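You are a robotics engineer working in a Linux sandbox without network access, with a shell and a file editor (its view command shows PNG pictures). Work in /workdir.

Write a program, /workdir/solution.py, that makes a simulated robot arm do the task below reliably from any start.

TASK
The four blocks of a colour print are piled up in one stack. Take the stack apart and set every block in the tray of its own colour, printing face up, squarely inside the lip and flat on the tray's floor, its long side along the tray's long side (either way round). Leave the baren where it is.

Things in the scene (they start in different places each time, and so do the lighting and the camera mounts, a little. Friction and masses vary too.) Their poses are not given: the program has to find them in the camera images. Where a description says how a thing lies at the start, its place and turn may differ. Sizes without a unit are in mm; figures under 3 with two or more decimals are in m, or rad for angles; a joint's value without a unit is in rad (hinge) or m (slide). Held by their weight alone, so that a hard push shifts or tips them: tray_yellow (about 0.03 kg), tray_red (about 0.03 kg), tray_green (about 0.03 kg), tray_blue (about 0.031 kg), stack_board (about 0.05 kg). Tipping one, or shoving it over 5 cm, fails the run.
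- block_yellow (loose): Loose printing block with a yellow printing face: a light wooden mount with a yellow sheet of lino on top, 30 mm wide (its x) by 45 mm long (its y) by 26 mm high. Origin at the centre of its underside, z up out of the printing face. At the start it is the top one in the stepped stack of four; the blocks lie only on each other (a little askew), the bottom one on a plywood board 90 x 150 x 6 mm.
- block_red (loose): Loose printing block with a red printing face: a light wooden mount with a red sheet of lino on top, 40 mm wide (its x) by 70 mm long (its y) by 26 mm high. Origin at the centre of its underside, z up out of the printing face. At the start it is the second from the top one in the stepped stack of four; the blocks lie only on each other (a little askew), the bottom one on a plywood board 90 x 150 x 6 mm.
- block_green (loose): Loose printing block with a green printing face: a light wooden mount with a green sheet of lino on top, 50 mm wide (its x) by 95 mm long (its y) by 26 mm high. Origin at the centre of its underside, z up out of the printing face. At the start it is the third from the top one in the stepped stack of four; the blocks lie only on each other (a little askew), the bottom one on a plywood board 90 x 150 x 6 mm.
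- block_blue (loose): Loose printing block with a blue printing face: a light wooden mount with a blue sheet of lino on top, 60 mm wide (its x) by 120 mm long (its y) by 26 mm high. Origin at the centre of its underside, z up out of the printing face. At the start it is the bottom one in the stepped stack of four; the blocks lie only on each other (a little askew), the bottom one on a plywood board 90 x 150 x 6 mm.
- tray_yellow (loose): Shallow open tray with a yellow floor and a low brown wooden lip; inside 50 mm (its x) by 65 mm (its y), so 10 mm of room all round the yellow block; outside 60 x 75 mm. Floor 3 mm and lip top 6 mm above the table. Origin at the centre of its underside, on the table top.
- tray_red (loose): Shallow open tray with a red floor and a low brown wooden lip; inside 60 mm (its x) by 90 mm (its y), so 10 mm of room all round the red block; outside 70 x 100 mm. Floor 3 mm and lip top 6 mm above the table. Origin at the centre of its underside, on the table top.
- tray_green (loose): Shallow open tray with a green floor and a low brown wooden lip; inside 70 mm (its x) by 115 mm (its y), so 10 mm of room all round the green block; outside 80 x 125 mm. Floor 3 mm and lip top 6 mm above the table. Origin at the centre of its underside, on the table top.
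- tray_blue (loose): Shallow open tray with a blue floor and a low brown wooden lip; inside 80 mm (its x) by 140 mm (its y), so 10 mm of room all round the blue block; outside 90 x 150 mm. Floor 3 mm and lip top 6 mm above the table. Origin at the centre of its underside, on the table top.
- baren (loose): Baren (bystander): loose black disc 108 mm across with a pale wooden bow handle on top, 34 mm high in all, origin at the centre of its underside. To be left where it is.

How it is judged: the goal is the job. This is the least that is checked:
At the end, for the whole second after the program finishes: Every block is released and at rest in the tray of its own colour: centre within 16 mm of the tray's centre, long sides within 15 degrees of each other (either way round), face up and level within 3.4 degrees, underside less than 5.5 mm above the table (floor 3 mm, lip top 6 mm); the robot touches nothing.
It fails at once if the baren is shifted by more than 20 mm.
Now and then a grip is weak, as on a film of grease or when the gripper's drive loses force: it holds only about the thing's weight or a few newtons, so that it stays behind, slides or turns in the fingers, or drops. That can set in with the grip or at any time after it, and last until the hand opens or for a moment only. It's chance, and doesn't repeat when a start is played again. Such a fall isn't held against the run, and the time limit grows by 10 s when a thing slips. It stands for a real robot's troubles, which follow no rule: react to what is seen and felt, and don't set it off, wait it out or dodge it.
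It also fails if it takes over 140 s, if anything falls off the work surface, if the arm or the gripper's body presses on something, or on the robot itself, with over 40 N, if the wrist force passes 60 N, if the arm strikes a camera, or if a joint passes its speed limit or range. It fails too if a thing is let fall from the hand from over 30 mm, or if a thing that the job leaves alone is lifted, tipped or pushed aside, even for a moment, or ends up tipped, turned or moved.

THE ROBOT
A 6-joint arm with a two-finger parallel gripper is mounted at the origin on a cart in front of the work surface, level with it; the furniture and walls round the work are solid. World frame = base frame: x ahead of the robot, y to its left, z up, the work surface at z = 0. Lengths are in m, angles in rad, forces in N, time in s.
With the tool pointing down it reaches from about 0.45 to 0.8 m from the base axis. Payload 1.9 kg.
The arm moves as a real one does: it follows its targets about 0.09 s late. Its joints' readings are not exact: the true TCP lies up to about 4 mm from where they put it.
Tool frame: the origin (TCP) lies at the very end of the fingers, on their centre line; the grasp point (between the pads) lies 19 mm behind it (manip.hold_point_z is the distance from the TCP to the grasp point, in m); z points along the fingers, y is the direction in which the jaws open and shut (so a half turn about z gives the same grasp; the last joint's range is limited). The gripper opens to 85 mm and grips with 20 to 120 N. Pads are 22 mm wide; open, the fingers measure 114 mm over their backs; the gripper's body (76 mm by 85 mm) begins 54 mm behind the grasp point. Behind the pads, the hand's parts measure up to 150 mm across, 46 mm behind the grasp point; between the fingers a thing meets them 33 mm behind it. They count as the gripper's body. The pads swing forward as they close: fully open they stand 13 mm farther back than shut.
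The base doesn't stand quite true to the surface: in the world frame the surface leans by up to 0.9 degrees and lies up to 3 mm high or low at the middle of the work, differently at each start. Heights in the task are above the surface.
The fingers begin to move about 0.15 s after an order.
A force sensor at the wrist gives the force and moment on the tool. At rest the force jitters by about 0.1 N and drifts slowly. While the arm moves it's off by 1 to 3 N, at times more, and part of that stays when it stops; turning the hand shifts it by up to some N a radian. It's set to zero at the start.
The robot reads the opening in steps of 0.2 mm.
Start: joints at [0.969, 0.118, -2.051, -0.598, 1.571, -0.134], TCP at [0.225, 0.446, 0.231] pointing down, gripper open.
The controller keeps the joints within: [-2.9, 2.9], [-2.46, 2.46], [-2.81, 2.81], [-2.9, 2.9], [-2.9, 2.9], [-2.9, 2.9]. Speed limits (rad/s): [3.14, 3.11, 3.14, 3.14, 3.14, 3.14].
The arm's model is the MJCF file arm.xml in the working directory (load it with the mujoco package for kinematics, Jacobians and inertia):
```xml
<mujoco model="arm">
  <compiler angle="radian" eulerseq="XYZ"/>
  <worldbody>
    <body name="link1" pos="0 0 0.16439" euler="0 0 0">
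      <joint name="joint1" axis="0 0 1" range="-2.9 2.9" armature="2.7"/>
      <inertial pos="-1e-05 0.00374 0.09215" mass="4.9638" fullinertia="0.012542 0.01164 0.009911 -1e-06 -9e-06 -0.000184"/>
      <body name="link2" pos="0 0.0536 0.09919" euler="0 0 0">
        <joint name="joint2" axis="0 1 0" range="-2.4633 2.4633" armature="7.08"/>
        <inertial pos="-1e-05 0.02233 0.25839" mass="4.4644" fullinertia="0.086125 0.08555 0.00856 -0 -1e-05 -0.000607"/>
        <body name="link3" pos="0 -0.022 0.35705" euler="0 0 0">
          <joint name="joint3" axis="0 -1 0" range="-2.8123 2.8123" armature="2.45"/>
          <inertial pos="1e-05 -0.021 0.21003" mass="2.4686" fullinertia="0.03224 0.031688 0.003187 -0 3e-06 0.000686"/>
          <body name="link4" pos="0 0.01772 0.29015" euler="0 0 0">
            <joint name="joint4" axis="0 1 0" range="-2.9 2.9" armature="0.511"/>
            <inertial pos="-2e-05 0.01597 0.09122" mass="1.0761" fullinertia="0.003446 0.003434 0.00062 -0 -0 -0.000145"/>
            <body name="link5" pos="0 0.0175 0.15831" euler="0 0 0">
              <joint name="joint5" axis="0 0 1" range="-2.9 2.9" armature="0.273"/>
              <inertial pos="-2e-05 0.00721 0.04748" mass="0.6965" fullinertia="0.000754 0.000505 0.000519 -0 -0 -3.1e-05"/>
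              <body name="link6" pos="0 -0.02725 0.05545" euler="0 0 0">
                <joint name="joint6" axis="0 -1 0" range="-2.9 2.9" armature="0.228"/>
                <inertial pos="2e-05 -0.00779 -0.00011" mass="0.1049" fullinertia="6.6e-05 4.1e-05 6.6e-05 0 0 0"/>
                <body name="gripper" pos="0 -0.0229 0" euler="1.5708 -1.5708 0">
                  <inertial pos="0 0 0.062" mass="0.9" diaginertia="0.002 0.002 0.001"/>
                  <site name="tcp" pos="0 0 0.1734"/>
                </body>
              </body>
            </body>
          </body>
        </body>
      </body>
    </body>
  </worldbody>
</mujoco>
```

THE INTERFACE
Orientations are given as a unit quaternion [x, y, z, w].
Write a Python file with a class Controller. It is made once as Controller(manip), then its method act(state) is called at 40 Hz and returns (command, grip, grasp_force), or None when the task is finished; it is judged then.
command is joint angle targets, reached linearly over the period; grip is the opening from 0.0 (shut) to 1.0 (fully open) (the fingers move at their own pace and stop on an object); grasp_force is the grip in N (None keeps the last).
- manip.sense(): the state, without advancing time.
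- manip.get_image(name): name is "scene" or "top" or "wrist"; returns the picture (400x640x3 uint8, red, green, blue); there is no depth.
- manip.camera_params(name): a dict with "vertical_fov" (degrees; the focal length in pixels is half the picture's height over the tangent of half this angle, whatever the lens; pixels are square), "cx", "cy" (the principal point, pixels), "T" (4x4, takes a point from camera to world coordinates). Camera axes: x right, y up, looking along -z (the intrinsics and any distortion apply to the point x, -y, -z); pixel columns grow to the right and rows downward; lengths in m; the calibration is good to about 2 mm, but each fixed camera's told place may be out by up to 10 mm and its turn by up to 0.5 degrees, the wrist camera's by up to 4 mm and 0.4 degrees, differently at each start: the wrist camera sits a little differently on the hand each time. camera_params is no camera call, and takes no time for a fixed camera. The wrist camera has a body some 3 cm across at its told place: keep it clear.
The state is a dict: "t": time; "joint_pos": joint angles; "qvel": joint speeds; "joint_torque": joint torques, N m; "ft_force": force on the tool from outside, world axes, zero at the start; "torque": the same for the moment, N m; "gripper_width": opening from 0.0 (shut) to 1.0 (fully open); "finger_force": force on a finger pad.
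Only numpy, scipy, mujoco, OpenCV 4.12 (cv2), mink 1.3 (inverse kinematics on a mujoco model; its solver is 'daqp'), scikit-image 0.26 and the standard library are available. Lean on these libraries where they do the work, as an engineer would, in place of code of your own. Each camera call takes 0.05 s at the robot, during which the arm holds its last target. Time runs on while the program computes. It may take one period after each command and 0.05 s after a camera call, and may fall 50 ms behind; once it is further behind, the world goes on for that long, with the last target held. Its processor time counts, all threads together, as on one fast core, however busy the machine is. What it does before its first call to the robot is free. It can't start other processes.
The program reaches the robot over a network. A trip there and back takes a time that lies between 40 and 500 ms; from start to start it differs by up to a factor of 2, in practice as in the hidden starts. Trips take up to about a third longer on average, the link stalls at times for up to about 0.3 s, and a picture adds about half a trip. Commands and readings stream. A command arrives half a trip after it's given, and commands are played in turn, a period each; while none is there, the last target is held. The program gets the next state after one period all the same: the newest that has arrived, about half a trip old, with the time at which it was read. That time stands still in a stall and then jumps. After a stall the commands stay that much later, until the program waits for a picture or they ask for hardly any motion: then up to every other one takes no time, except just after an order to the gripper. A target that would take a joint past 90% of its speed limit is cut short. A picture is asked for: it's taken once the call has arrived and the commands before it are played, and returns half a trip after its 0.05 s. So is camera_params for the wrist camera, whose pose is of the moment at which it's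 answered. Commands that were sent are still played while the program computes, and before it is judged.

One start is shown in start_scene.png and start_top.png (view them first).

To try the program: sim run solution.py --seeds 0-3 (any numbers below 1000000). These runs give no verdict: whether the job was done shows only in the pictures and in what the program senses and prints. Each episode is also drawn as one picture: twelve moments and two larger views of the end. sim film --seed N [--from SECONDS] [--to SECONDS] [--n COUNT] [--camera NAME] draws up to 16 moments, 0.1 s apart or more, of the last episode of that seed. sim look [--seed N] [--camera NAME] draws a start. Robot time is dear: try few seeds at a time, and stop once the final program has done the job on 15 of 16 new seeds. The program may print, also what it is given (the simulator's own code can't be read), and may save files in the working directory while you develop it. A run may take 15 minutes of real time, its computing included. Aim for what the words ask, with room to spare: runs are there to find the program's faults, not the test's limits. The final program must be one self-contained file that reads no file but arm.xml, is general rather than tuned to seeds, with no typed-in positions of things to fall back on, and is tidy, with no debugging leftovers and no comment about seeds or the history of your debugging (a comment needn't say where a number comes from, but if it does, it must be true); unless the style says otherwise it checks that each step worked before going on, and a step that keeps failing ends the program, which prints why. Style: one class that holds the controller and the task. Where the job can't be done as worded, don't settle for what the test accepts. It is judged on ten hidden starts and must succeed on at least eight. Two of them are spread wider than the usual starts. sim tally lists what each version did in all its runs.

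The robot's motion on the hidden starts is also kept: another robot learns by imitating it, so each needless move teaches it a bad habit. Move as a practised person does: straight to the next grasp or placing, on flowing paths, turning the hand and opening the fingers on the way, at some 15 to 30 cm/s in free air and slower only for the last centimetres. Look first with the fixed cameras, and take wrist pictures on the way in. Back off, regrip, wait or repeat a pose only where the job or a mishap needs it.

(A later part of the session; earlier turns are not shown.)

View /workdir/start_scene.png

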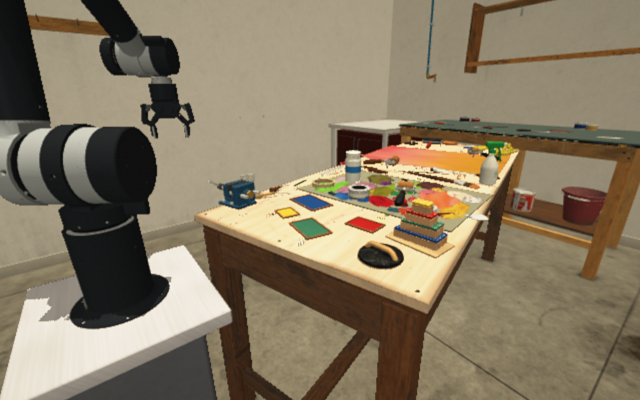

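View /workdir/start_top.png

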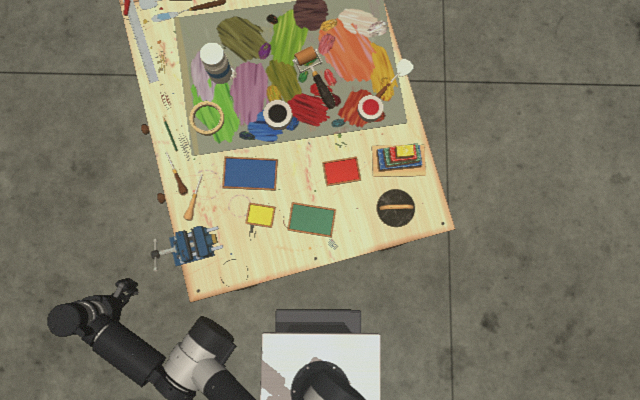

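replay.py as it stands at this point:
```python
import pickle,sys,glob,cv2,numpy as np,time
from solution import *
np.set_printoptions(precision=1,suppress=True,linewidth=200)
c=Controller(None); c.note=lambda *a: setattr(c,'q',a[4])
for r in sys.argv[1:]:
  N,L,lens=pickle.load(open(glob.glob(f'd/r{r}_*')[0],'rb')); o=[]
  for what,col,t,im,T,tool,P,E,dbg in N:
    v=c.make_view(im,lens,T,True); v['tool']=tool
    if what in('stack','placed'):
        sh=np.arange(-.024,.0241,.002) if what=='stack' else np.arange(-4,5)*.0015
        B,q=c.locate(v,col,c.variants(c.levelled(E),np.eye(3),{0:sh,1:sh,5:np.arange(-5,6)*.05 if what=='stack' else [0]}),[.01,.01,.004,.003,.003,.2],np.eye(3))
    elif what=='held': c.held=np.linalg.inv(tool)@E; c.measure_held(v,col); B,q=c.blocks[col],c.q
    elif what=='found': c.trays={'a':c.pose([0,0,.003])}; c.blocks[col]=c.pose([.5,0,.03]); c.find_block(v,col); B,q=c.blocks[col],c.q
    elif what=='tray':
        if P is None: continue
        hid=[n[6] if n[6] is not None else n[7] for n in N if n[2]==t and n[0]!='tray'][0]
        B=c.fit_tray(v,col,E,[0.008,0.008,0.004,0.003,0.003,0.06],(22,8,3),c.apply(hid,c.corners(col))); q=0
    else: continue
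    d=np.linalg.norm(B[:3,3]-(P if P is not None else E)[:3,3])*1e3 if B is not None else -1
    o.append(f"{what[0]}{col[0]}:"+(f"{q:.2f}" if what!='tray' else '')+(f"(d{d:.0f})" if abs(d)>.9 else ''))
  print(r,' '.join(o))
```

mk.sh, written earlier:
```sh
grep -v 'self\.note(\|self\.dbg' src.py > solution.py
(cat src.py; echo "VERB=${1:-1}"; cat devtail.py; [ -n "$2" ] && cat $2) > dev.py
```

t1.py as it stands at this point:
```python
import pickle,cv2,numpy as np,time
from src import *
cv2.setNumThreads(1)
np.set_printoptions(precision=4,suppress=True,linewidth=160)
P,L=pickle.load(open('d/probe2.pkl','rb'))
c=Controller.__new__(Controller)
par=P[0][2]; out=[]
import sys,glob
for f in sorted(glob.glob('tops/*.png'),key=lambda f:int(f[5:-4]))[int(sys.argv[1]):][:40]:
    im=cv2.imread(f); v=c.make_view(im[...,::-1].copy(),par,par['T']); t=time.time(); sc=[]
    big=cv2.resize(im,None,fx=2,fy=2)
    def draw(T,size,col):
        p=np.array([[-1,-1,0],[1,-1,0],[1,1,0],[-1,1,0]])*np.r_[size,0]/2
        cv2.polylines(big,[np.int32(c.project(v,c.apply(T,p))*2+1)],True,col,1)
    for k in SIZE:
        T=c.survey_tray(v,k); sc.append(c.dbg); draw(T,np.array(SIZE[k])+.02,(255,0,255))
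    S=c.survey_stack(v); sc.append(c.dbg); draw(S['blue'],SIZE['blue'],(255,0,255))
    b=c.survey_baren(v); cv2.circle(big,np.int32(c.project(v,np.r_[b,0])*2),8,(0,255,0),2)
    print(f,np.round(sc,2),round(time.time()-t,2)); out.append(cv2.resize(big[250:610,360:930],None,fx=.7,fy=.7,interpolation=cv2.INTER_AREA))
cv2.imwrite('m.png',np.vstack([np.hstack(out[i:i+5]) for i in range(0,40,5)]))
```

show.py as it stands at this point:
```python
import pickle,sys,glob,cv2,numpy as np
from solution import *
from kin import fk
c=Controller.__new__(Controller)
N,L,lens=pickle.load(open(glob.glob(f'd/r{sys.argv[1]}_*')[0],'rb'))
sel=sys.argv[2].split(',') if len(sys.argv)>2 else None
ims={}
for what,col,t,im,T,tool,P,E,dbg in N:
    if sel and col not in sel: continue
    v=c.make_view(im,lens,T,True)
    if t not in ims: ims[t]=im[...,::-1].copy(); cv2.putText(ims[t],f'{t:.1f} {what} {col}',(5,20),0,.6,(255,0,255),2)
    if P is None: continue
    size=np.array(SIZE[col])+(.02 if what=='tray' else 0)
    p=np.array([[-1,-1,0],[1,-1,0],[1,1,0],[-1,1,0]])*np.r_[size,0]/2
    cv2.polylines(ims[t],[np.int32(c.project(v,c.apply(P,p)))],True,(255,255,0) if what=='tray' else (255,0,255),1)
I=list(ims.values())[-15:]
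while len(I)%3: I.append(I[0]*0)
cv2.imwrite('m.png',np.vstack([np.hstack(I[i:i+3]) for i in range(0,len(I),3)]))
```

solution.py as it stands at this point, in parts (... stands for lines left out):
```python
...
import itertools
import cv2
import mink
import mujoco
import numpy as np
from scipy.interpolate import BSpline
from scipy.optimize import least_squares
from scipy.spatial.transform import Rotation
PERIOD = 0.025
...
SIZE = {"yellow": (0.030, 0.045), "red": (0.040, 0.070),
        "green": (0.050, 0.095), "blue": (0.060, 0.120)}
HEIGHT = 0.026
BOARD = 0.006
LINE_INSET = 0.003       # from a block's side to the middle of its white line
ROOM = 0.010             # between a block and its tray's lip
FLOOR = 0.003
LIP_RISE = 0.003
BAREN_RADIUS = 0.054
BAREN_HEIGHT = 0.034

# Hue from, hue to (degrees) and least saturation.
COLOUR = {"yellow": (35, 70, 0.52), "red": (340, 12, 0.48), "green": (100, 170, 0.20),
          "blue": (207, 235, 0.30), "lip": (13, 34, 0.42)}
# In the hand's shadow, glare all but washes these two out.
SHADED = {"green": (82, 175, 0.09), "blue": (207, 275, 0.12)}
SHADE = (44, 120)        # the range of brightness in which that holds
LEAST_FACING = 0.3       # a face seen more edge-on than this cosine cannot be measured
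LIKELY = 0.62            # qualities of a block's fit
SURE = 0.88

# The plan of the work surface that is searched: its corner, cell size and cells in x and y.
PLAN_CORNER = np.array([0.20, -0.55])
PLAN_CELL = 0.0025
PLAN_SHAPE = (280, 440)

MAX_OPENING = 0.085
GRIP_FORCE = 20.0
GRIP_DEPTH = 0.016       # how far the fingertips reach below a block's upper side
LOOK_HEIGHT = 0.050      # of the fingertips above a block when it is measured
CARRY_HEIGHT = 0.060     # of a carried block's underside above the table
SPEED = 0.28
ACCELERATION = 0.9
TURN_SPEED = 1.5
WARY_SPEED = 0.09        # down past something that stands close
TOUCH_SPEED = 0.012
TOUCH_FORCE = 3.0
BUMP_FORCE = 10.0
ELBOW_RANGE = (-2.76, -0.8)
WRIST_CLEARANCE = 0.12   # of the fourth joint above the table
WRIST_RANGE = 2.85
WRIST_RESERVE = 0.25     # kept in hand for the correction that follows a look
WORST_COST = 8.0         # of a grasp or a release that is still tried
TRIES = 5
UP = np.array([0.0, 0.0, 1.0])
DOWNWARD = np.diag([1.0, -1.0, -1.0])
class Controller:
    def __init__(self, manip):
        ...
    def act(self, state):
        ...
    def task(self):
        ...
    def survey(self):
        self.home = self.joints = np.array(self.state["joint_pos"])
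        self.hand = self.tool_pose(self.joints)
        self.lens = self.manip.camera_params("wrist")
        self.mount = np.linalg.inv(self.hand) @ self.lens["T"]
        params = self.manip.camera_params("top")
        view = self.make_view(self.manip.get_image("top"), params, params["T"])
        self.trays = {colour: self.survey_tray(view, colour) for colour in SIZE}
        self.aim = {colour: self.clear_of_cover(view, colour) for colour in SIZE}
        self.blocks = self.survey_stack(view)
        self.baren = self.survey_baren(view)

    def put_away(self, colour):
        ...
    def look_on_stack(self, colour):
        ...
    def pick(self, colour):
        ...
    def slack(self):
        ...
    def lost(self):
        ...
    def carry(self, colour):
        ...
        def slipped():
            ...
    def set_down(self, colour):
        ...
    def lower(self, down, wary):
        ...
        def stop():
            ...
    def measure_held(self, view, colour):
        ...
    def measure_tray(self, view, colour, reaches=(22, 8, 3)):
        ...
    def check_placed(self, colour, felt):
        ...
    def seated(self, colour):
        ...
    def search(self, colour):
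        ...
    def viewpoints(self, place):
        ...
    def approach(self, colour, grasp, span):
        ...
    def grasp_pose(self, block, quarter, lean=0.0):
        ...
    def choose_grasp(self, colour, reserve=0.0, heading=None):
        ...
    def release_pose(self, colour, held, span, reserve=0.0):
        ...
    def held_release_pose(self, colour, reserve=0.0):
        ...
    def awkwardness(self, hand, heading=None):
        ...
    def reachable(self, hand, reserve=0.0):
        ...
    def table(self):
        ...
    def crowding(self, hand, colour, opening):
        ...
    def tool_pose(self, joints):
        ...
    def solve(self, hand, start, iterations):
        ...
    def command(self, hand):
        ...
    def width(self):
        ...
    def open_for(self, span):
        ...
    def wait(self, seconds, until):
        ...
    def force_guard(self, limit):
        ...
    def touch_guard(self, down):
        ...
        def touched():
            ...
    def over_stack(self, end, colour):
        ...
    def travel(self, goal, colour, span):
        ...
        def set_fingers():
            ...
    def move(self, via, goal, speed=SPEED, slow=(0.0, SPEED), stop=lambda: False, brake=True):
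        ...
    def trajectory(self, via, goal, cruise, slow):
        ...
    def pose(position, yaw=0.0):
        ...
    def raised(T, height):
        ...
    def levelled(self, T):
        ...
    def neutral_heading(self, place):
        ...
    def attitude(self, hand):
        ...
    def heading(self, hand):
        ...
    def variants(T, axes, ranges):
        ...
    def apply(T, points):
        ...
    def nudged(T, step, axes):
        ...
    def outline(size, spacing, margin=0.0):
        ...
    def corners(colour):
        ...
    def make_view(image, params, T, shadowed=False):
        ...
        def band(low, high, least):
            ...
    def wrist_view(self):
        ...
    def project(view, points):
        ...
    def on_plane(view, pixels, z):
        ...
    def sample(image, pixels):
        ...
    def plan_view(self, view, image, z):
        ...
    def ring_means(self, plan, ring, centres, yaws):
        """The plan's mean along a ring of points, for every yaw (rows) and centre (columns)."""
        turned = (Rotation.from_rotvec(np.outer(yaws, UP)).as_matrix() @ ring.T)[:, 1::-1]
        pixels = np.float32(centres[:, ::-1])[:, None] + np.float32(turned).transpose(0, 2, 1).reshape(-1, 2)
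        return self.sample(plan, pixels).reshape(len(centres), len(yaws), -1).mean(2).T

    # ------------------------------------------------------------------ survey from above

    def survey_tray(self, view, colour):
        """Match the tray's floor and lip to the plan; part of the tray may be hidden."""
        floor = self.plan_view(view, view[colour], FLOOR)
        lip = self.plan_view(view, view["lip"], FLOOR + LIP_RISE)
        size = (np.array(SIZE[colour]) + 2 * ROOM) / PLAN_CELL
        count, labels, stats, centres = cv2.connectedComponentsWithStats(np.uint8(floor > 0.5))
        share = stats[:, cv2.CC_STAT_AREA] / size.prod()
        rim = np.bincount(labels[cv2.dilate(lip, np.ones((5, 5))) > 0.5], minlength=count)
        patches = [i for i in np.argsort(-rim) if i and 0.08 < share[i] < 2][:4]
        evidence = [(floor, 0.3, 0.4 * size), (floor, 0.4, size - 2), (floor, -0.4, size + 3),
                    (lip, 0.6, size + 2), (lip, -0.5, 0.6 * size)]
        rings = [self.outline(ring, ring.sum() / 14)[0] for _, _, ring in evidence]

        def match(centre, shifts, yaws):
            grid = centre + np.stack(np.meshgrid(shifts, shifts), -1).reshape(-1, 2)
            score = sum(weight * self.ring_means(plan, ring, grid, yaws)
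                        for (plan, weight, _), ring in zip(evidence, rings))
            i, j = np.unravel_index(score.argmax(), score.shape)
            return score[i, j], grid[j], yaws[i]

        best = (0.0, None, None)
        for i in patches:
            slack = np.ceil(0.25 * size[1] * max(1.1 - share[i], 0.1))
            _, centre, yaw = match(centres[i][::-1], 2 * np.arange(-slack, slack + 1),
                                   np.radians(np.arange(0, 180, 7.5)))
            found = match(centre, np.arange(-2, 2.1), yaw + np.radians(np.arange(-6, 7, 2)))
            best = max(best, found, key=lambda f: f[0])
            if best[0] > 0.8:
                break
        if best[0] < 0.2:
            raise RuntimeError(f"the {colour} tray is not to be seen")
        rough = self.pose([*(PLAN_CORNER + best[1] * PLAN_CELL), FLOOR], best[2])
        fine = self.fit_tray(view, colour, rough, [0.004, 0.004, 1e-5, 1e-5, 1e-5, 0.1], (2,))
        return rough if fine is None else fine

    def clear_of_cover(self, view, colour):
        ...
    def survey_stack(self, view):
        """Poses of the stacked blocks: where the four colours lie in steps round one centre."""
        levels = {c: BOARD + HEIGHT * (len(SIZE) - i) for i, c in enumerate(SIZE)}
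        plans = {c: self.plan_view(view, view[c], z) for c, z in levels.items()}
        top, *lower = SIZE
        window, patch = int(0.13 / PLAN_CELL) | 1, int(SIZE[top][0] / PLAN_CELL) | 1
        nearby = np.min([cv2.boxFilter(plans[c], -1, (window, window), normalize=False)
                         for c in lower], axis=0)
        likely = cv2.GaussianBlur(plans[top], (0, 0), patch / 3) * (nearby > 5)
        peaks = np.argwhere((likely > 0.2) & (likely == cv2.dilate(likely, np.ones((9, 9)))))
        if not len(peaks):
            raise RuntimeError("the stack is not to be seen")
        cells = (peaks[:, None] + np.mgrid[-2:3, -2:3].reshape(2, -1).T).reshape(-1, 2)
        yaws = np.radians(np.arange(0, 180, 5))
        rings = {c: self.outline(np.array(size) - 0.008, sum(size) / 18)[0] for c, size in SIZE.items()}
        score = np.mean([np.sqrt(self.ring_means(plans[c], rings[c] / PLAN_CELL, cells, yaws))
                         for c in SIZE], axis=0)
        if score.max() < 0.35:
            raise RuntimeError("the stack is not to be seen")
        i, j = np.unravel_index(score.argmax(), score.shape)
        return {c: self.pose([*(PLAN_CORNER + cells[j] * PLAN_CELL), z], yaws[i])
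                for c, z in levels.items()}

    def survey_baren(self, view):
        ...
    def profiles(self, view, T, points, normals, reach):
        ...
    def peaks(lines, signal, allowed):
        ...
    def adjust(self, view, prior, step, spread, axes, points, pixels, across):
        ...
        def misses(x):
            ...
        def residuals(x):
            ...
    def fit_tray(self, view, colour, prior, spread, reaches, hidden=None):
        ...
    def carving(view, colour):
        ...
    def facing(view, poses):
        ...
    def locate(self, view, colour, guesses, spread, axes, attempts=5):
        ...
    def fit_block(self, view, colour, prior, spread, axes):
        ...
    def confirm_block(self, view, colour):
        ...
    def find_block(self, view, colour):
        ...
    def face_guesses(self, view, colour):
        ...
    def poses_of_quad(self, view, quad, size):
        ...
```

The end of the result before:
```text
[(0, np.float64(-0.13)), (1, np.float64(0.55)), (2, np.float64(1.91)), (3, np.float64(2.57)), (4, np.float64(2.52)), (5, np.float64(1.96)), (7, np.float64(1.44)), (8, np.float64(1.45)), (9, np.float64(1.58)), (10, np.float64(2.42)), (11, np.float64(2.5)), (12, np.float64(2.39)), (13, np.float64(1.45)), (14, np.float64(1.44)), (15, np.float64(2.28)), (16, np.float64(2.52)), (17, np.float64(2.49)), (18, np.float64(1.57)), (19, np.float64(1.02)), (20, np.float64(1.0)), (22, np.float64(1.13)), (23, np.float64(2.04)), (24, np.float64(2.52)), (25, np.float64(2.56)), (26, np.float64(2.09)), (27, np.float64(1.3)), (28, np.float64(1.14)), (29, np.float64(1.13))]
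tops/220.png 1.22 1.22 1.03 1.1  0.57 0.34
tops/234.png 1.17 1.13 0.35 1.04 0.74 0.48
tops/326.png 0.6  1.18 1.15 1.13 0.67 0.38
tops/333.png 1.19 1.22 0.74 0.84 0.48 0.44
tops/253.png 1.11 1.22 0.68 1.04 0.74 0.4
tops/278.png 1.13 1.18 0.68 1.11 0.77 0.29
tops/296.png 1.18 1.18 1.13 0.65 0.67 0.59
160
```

```bash
cd /workdir; python - <<'E'
import cv2,numpy as np
T=[]
for s in (220,234,326,333,253,278,296,244):
    i=s-200; m=cv2.imread(f'm{i//40*40}.png'); r,c=divmod(i%40,5); h,w=m.shape[0]//8,m.shape[1]//5
    T.append(np.hstack([cv2.resize(m[r*h:(r+1)*h,c*w:(c+1)*w],(532,336)),cv2.resize(cv2.imread(f'tops/{s}.png')[200:305,140:266],(403,336))]))
cv2.imwrite('m.png',np.vstack([np.hstack(T[i:i+2]) for i in range(0,8,2)]))
E
```

View /workdir/m.png

View /workdir/m40.png

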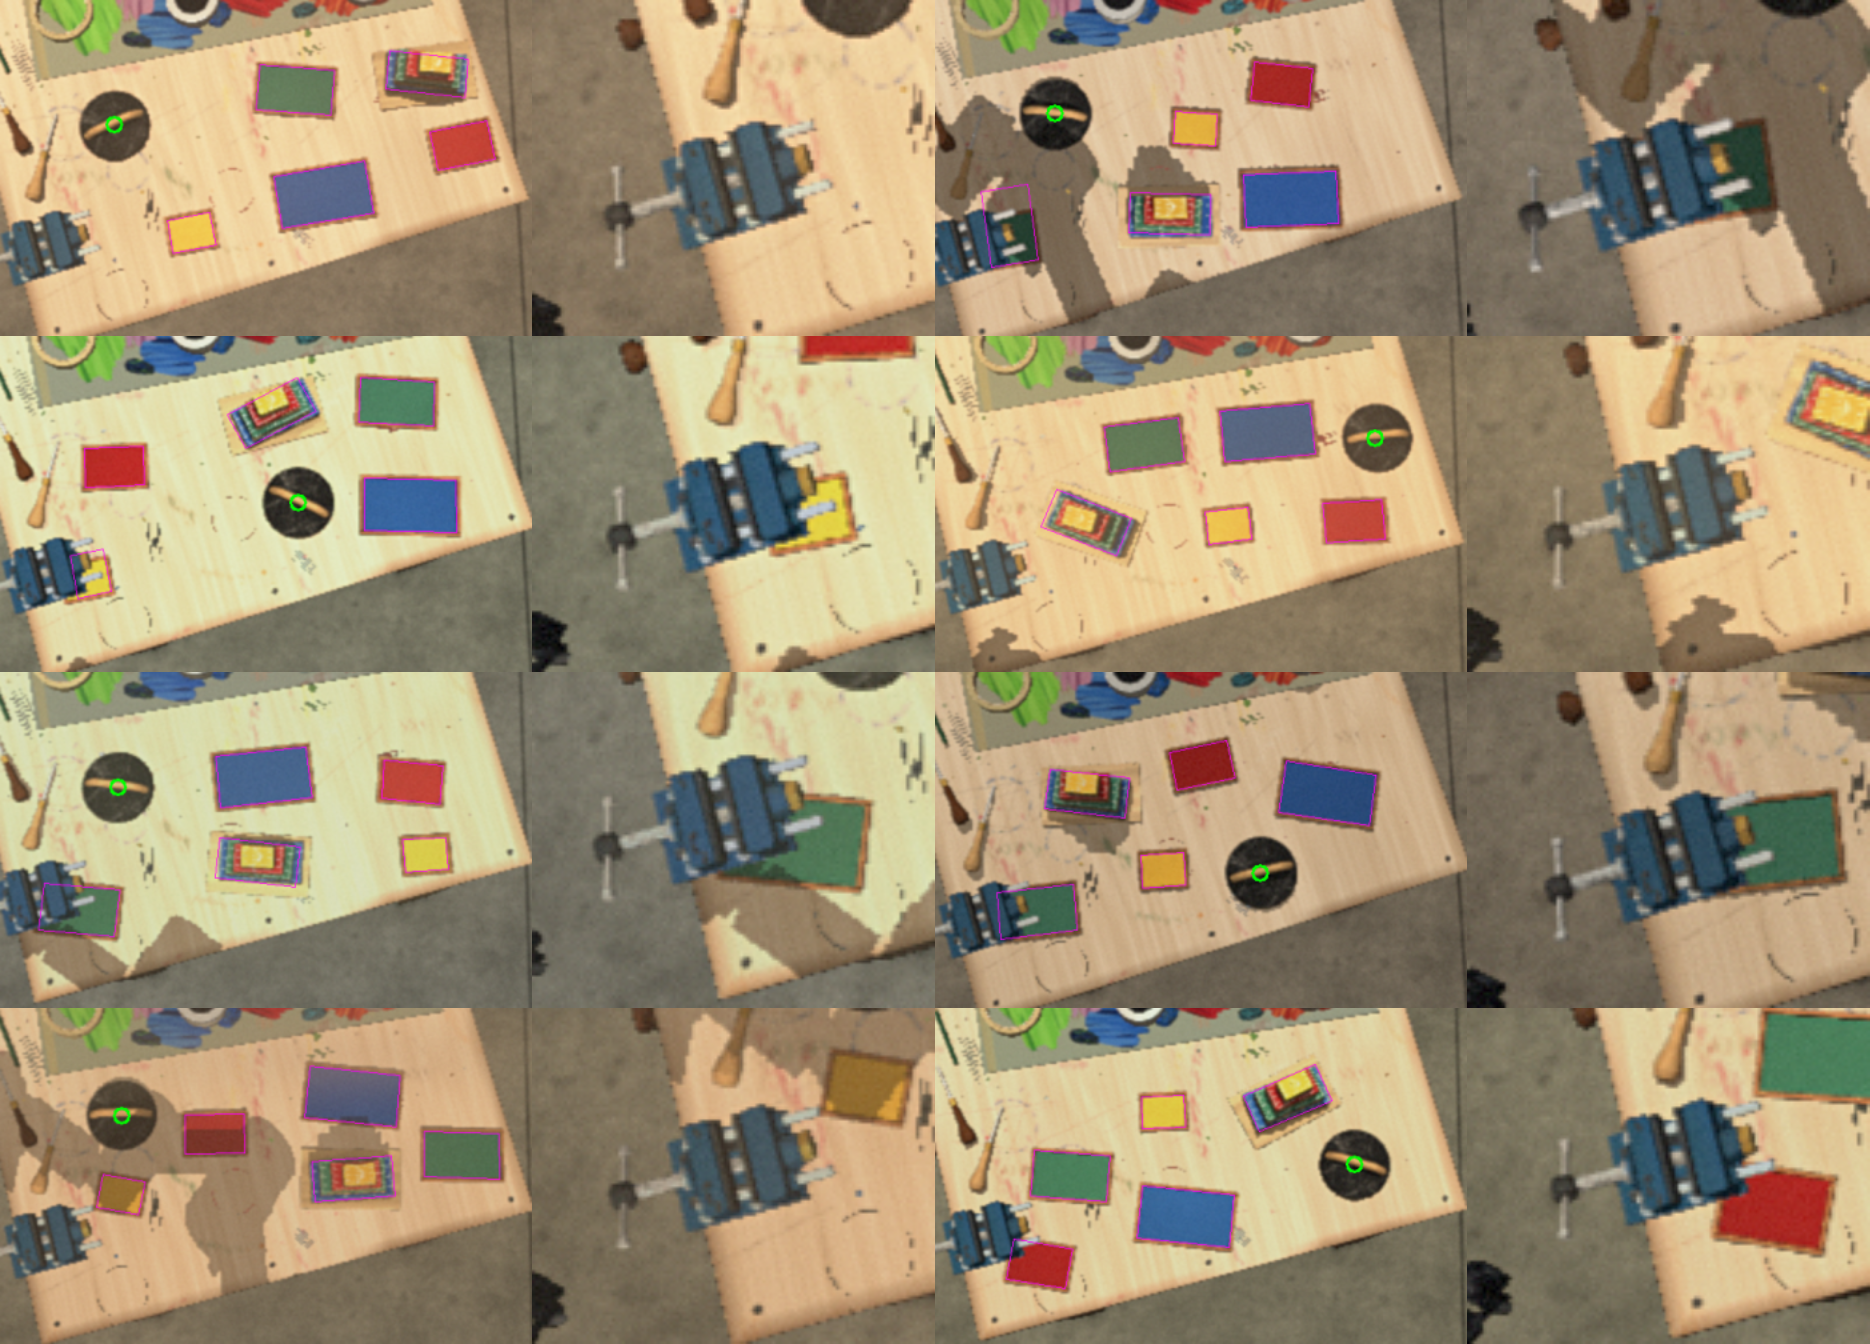

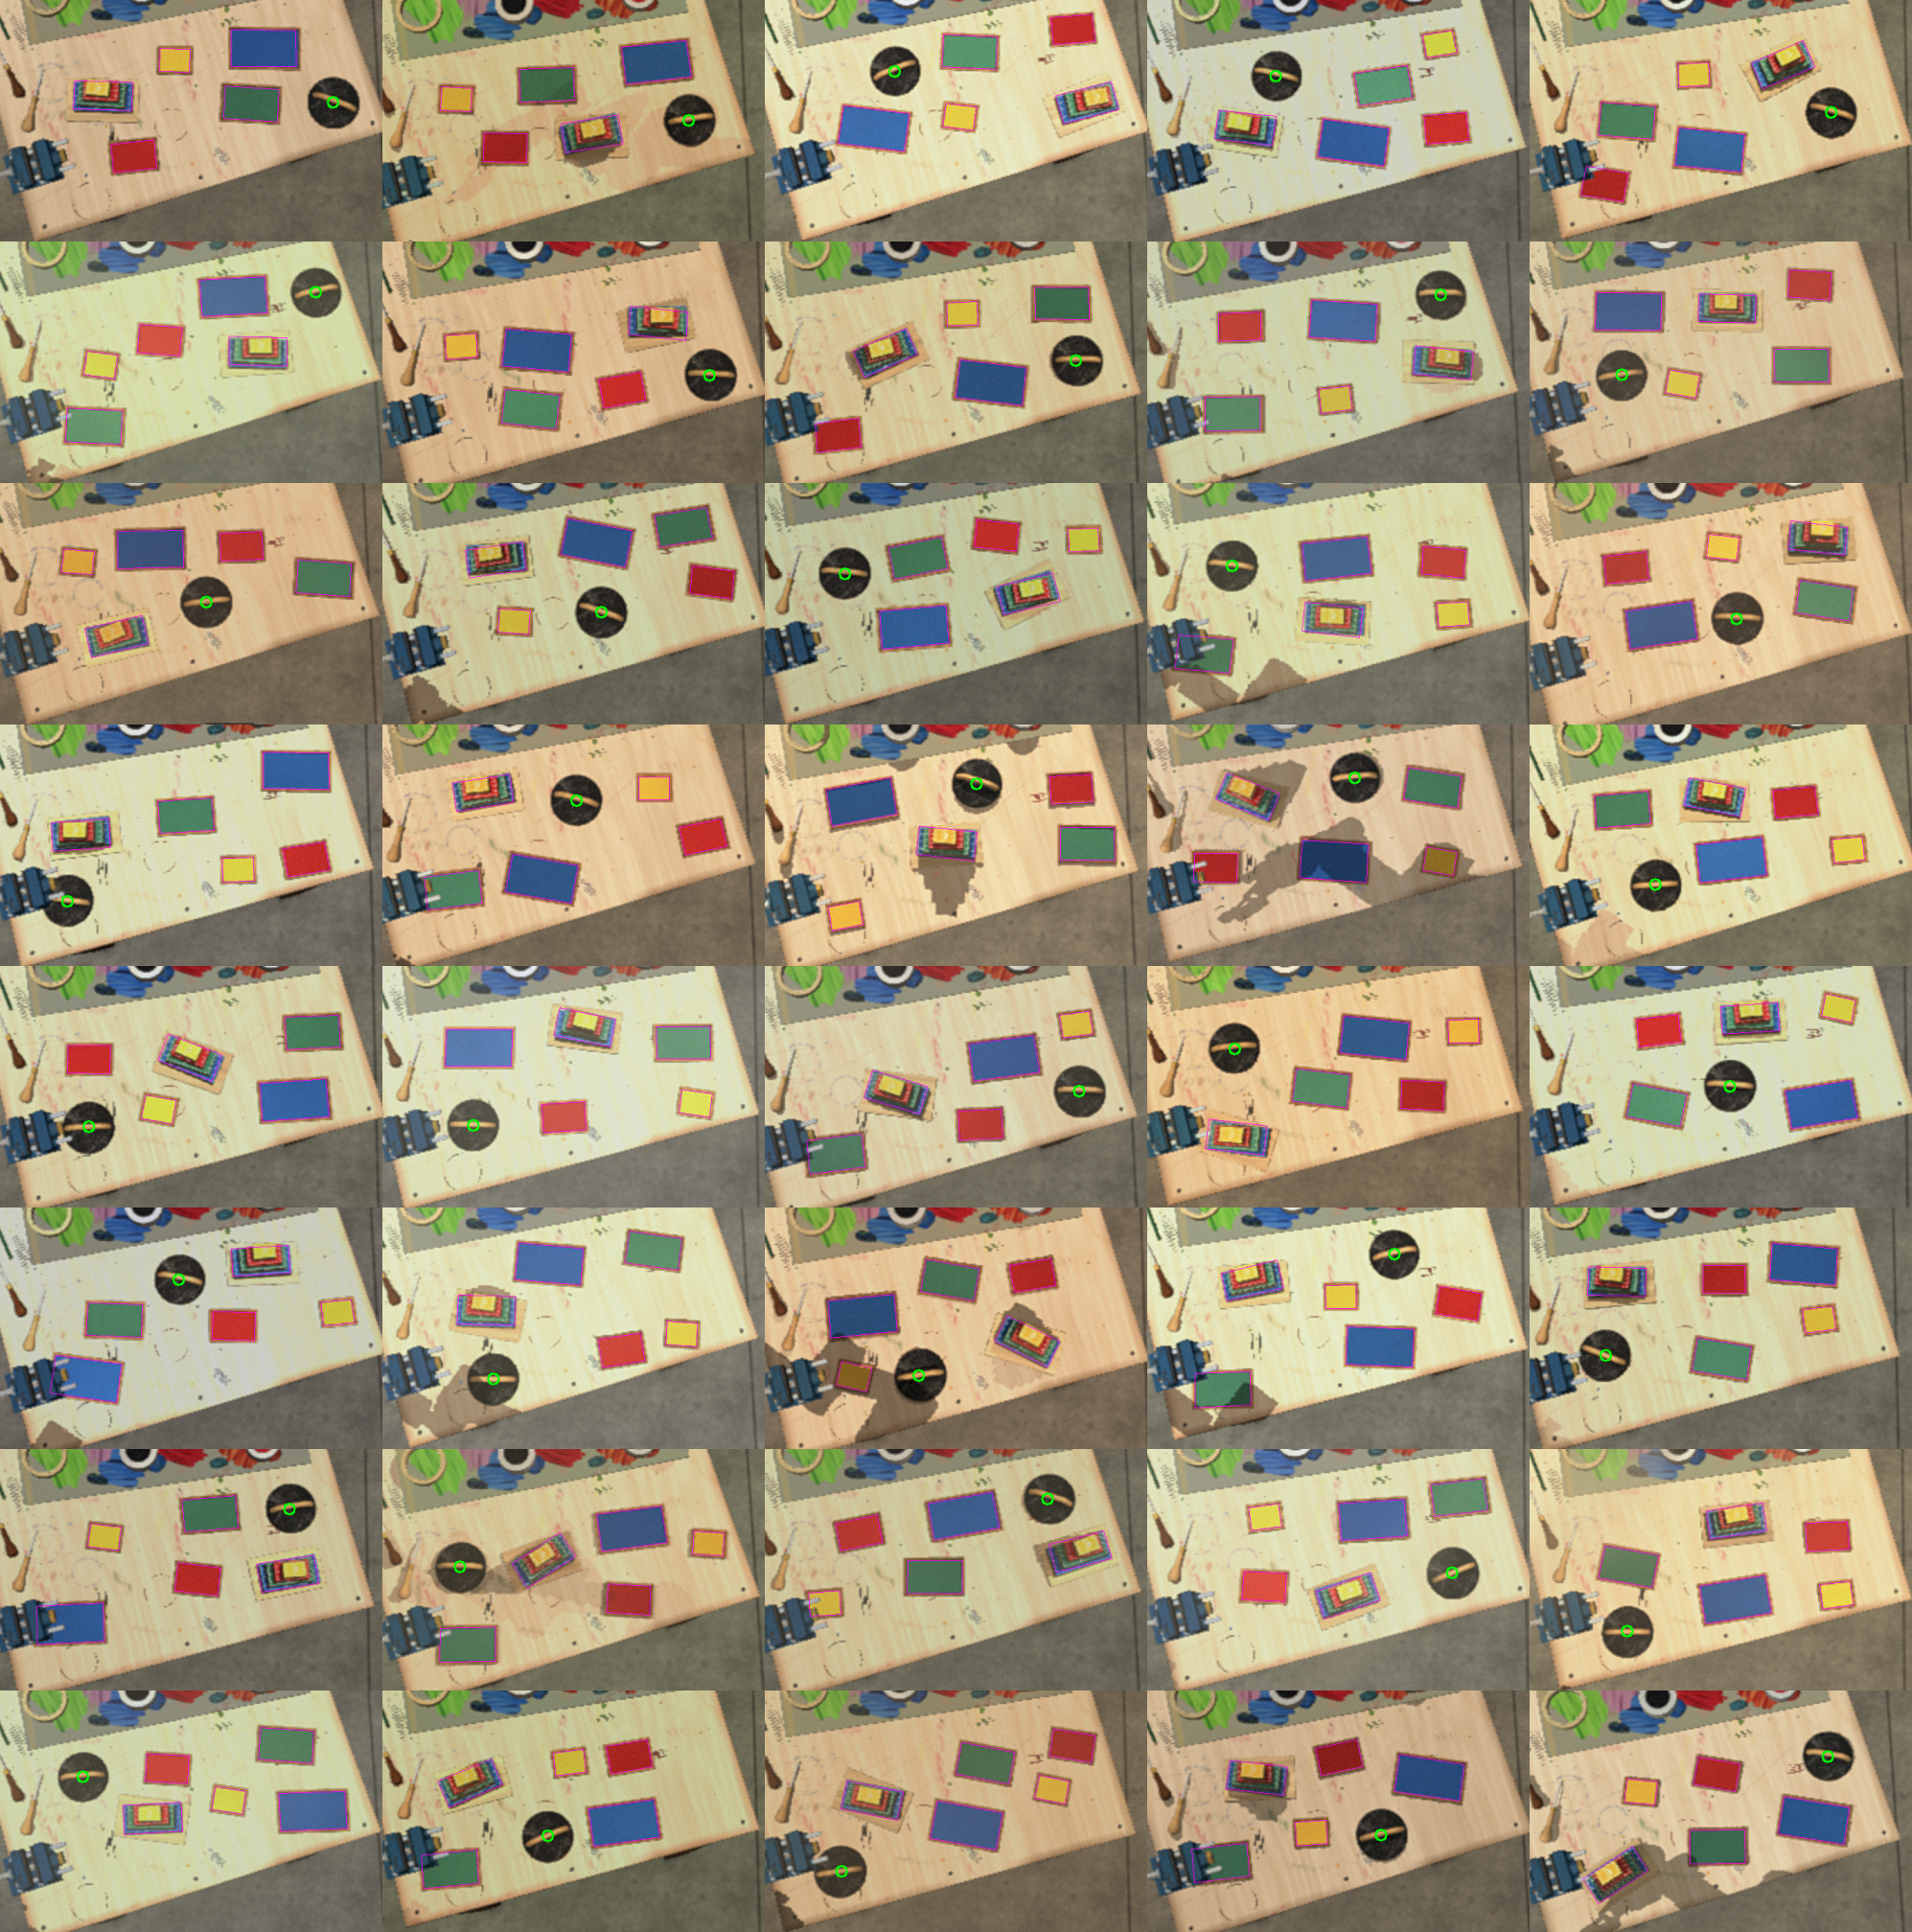

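```bash
cd /workdir; python - <<'E'
s=open('src.py').read()
def rep(a,b):
    global s
    assert a in s,a
    s=s.replace(a,b)
rep('''"green": (100, 170, 0.20),
          "blue": (207, 235, 0.30), "lip": (13, 34, 0.42)}''','''"green": (90, 170, 0.18),
          "blue": (207, 250, 0.20), "lip": (13, 34, 0.42), "wood": (20, 80, 0.10)}''')
rep('''    def survey_tray(self, view, colour):
        """Match the tray's floor and lip to the plan; part of the tray may be hidden."""
''','''    def survey_trays(self, view):
        """Poses of the trays. Where too much of one is hidden, the clearest one breaks the tie."""
        found = {colour: self.survey_tray(view, colour) for colour in SIZE}
        clearest = max(found.values(), key=lambda match: match[0])[1]
        hint = np.arctan2(clearest[1, 0], clearest[0, 0])
        return {colour: tray if score > PLAIN_MATCH else self.survey_tray(view, colour, hint)[1]
                for colour, (score, tray) in found.items()}

    def survey_tray(self, view, colour, hint=None):
        """Match the tray's floor and lip to the plan; returns the score and the pose."""
''')
rep('''        size = (np.array(SIZE[colour]) + 2 * ROOM) / PLAN_CELL
''','''        bare = self.plan_view(view, view["wood"] > view[colour], FLOOR)
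        size = (np.array(SIZE[colour]) + 2 * ROOM) / PLAN_CELL
''')
rep("(lip, -0.5, 0.6 * size)]","(bare, -0.6, size - 5)]")
rep('''            i, j = np.unravel_index(score.argmax(), score.shape)
            return score''','''            if hint is not None:
                score += 0.15 * np.cos(yaws - hint)[:, None] ** 2
            i, j = np.unravel_index(score.argmax(), score.shape)
            return score''')
rep("if best[0] > 0.8:","if best[0] > PLAIN_MATCH:")
rep("return rough if fine is None else fine","return best[0], rough if fine is None else fine")
rep("if best[0] < 0.2:","if best[0] < 0.15:")
rep("self.trays = {colour: self.survey_tray(view, colour) for colour in SIZE}","self.trays = self.survey_trays(view)")
rep("PLAN_SHAPE = (280, 440)\n","PLAN_SHAPE = (280, 440)\nPLAIN_MATCH = 0.8        # the score of a tray that is in plain view\n")
open('src.py','w').write(s)
t=open('t1.py').read()
t=t.replace("    for k in SIZE:\n        T=c.survey_tray(v,k); sc.append(c.dbg);","    TT=c.survey_trays(v)\n    for k in SIZE:\n        T=TT[k]; sc.append(c.survey_tray(v,k)[0] if abs(T[0,0])>.95 else -1);")
open('t1.py','w').write(t)
E
sh mk.sh 0; cp tops_old/* tops/; for k in 0 40 80 120 160; do python t1.py $k > o$k.txt; cp m.png m$k.png; done; cat o*.txt | tr -d '[]' | awk '{m=9; for(i=2;i<=5;i++) if($i<m) m=$i; if(m<0.7||$6<0.6) print}'; cat o*.txt | wc -l; sed -i 's/from solution import/from src import/' replay.py syn.py show.py;  python replay.py 2 4 5 6 7 9 10 17 18
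python - <<'E'
import cv2,numpy as np
T=[]
for s in (234,326,333,253,278,296,10,13,21,41,49,16):
    i=s-160 if s>100 else s-10; m=cv2.imread(f'm{i//40*40}.png'); r,c=divmod(i%40,5); h,w=m.shape[0]//8,m.shape[1]//5
    T.append(cv2.resize(m[r*h:(r+1)*h,c*w:(c+1)*w],(600,380)))
cv2.imwrite('m.png',np.vstack([np.hstack(T[i:i+3]) for i in range(0,12,3)]))
E
```

View /workdir/m.png

```text
tops/326.png 0.63 1.18 1.15 1.13 0.68 0.86
tops/234.png 1.17 1.13 0.31 1.05 0.76 1.11
tops/253.png 1.11 1.22 0.66 1.05 0.76 1.21
tops/278.png 1.13 1.18 0.68 1.12 0.79 1.06
200
2 sy:0.98 hy:0.98 ty: py:0.98 ty: sr:0.96 hr:1.00 tr: pr:1.00 tr: sg:0.98 hg:0.95 tg: pg:0.98 tg: sb:0.97 hb:0.86 tb: pb:0.87 tb:
4 sy:0.97 hy:1.00 ty: py:0.71 ty: sr:0.95 hr:0.96 tr: pr:1.00 tr: sg:0.97 hg:0.94 tg:(d2) pg:1.00 tg: sb:0.97 hb:0.81 tb: pb:0.82 tb:
5 sy:0.97 hy:1.00 ty: py:0.98 ty: sr:0.97 hr:0.95 tr: pr:1.00 tr: sg:0.97 hg:0.77 tg:(d3) pg:0.82 tg: sb:0.98 hb:0.83 tb: pb:0.79 tb:
6 sy:0.97 hy:1.00 ty: py:0.98 ty: sr:0.97 fr:1.00 fr:0.98 hr:0.99 tr: pr:1.00 tr: sg:0.98 hg:0.94 tg: pg:1.00 tg: sb:0.98 hb:0.80 tb: pb:0.81 tb:
7 sy:0.97 hy:1.00 ty: py:1.00 ty: sr:0.97 hr:0.94 tr: pr:1.00 tr: sg:0.90 fg:0.89 fg:0.87 fg:0.86 fg:0.90 fg:0.63(d14) fg:0.00(d299) fg:0.00(d253) fg:0.80(d5) tg: fg:0.89
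9 sy:0.97 hy:1.00 ty: hy:1.00 ty: py:0.78(d1) fy:0.78(d8) ty: sr:0.98 hr:0.96 tr: pr:1.00 tr: sg:0.98 hg:0.94 tg: pg:0.98 tg: sb:0.98 hb:0.84 tb: pb:0.84 tb:
10 sy:0.97 hy:1.00 ty: py:1.00 ty: sr:0.98 hr:1.00 tr: pr:1.00 tr: sg:0.92 hg:0.97 tg: pg:1.00 tg: sb:0.92 hb:0.95 tb: pb:0.95 tb:
17 sy:0.97 hy:1.00 ty: py:1.00 ty: sr:0.97 hr:0.95 tr: pr:1.00 tr: sg:0.91 hg:0.94 tg: pg:0.98 tg:(d1) sb:0.80 hb:0.85 tb: pb:0.86 tb:
18 sy:0.97 hy:1.00 ty: py:0.84 ty: sr:0.98 hr:0.94 tr: pr:1.00 tr: sg:0.98 fg:1.00 tg: fg:0.98 hg:0.95 tg: pg:0.97 tg: sb:0.98 hb:0.84 tb: pb:0.86 tb:
```

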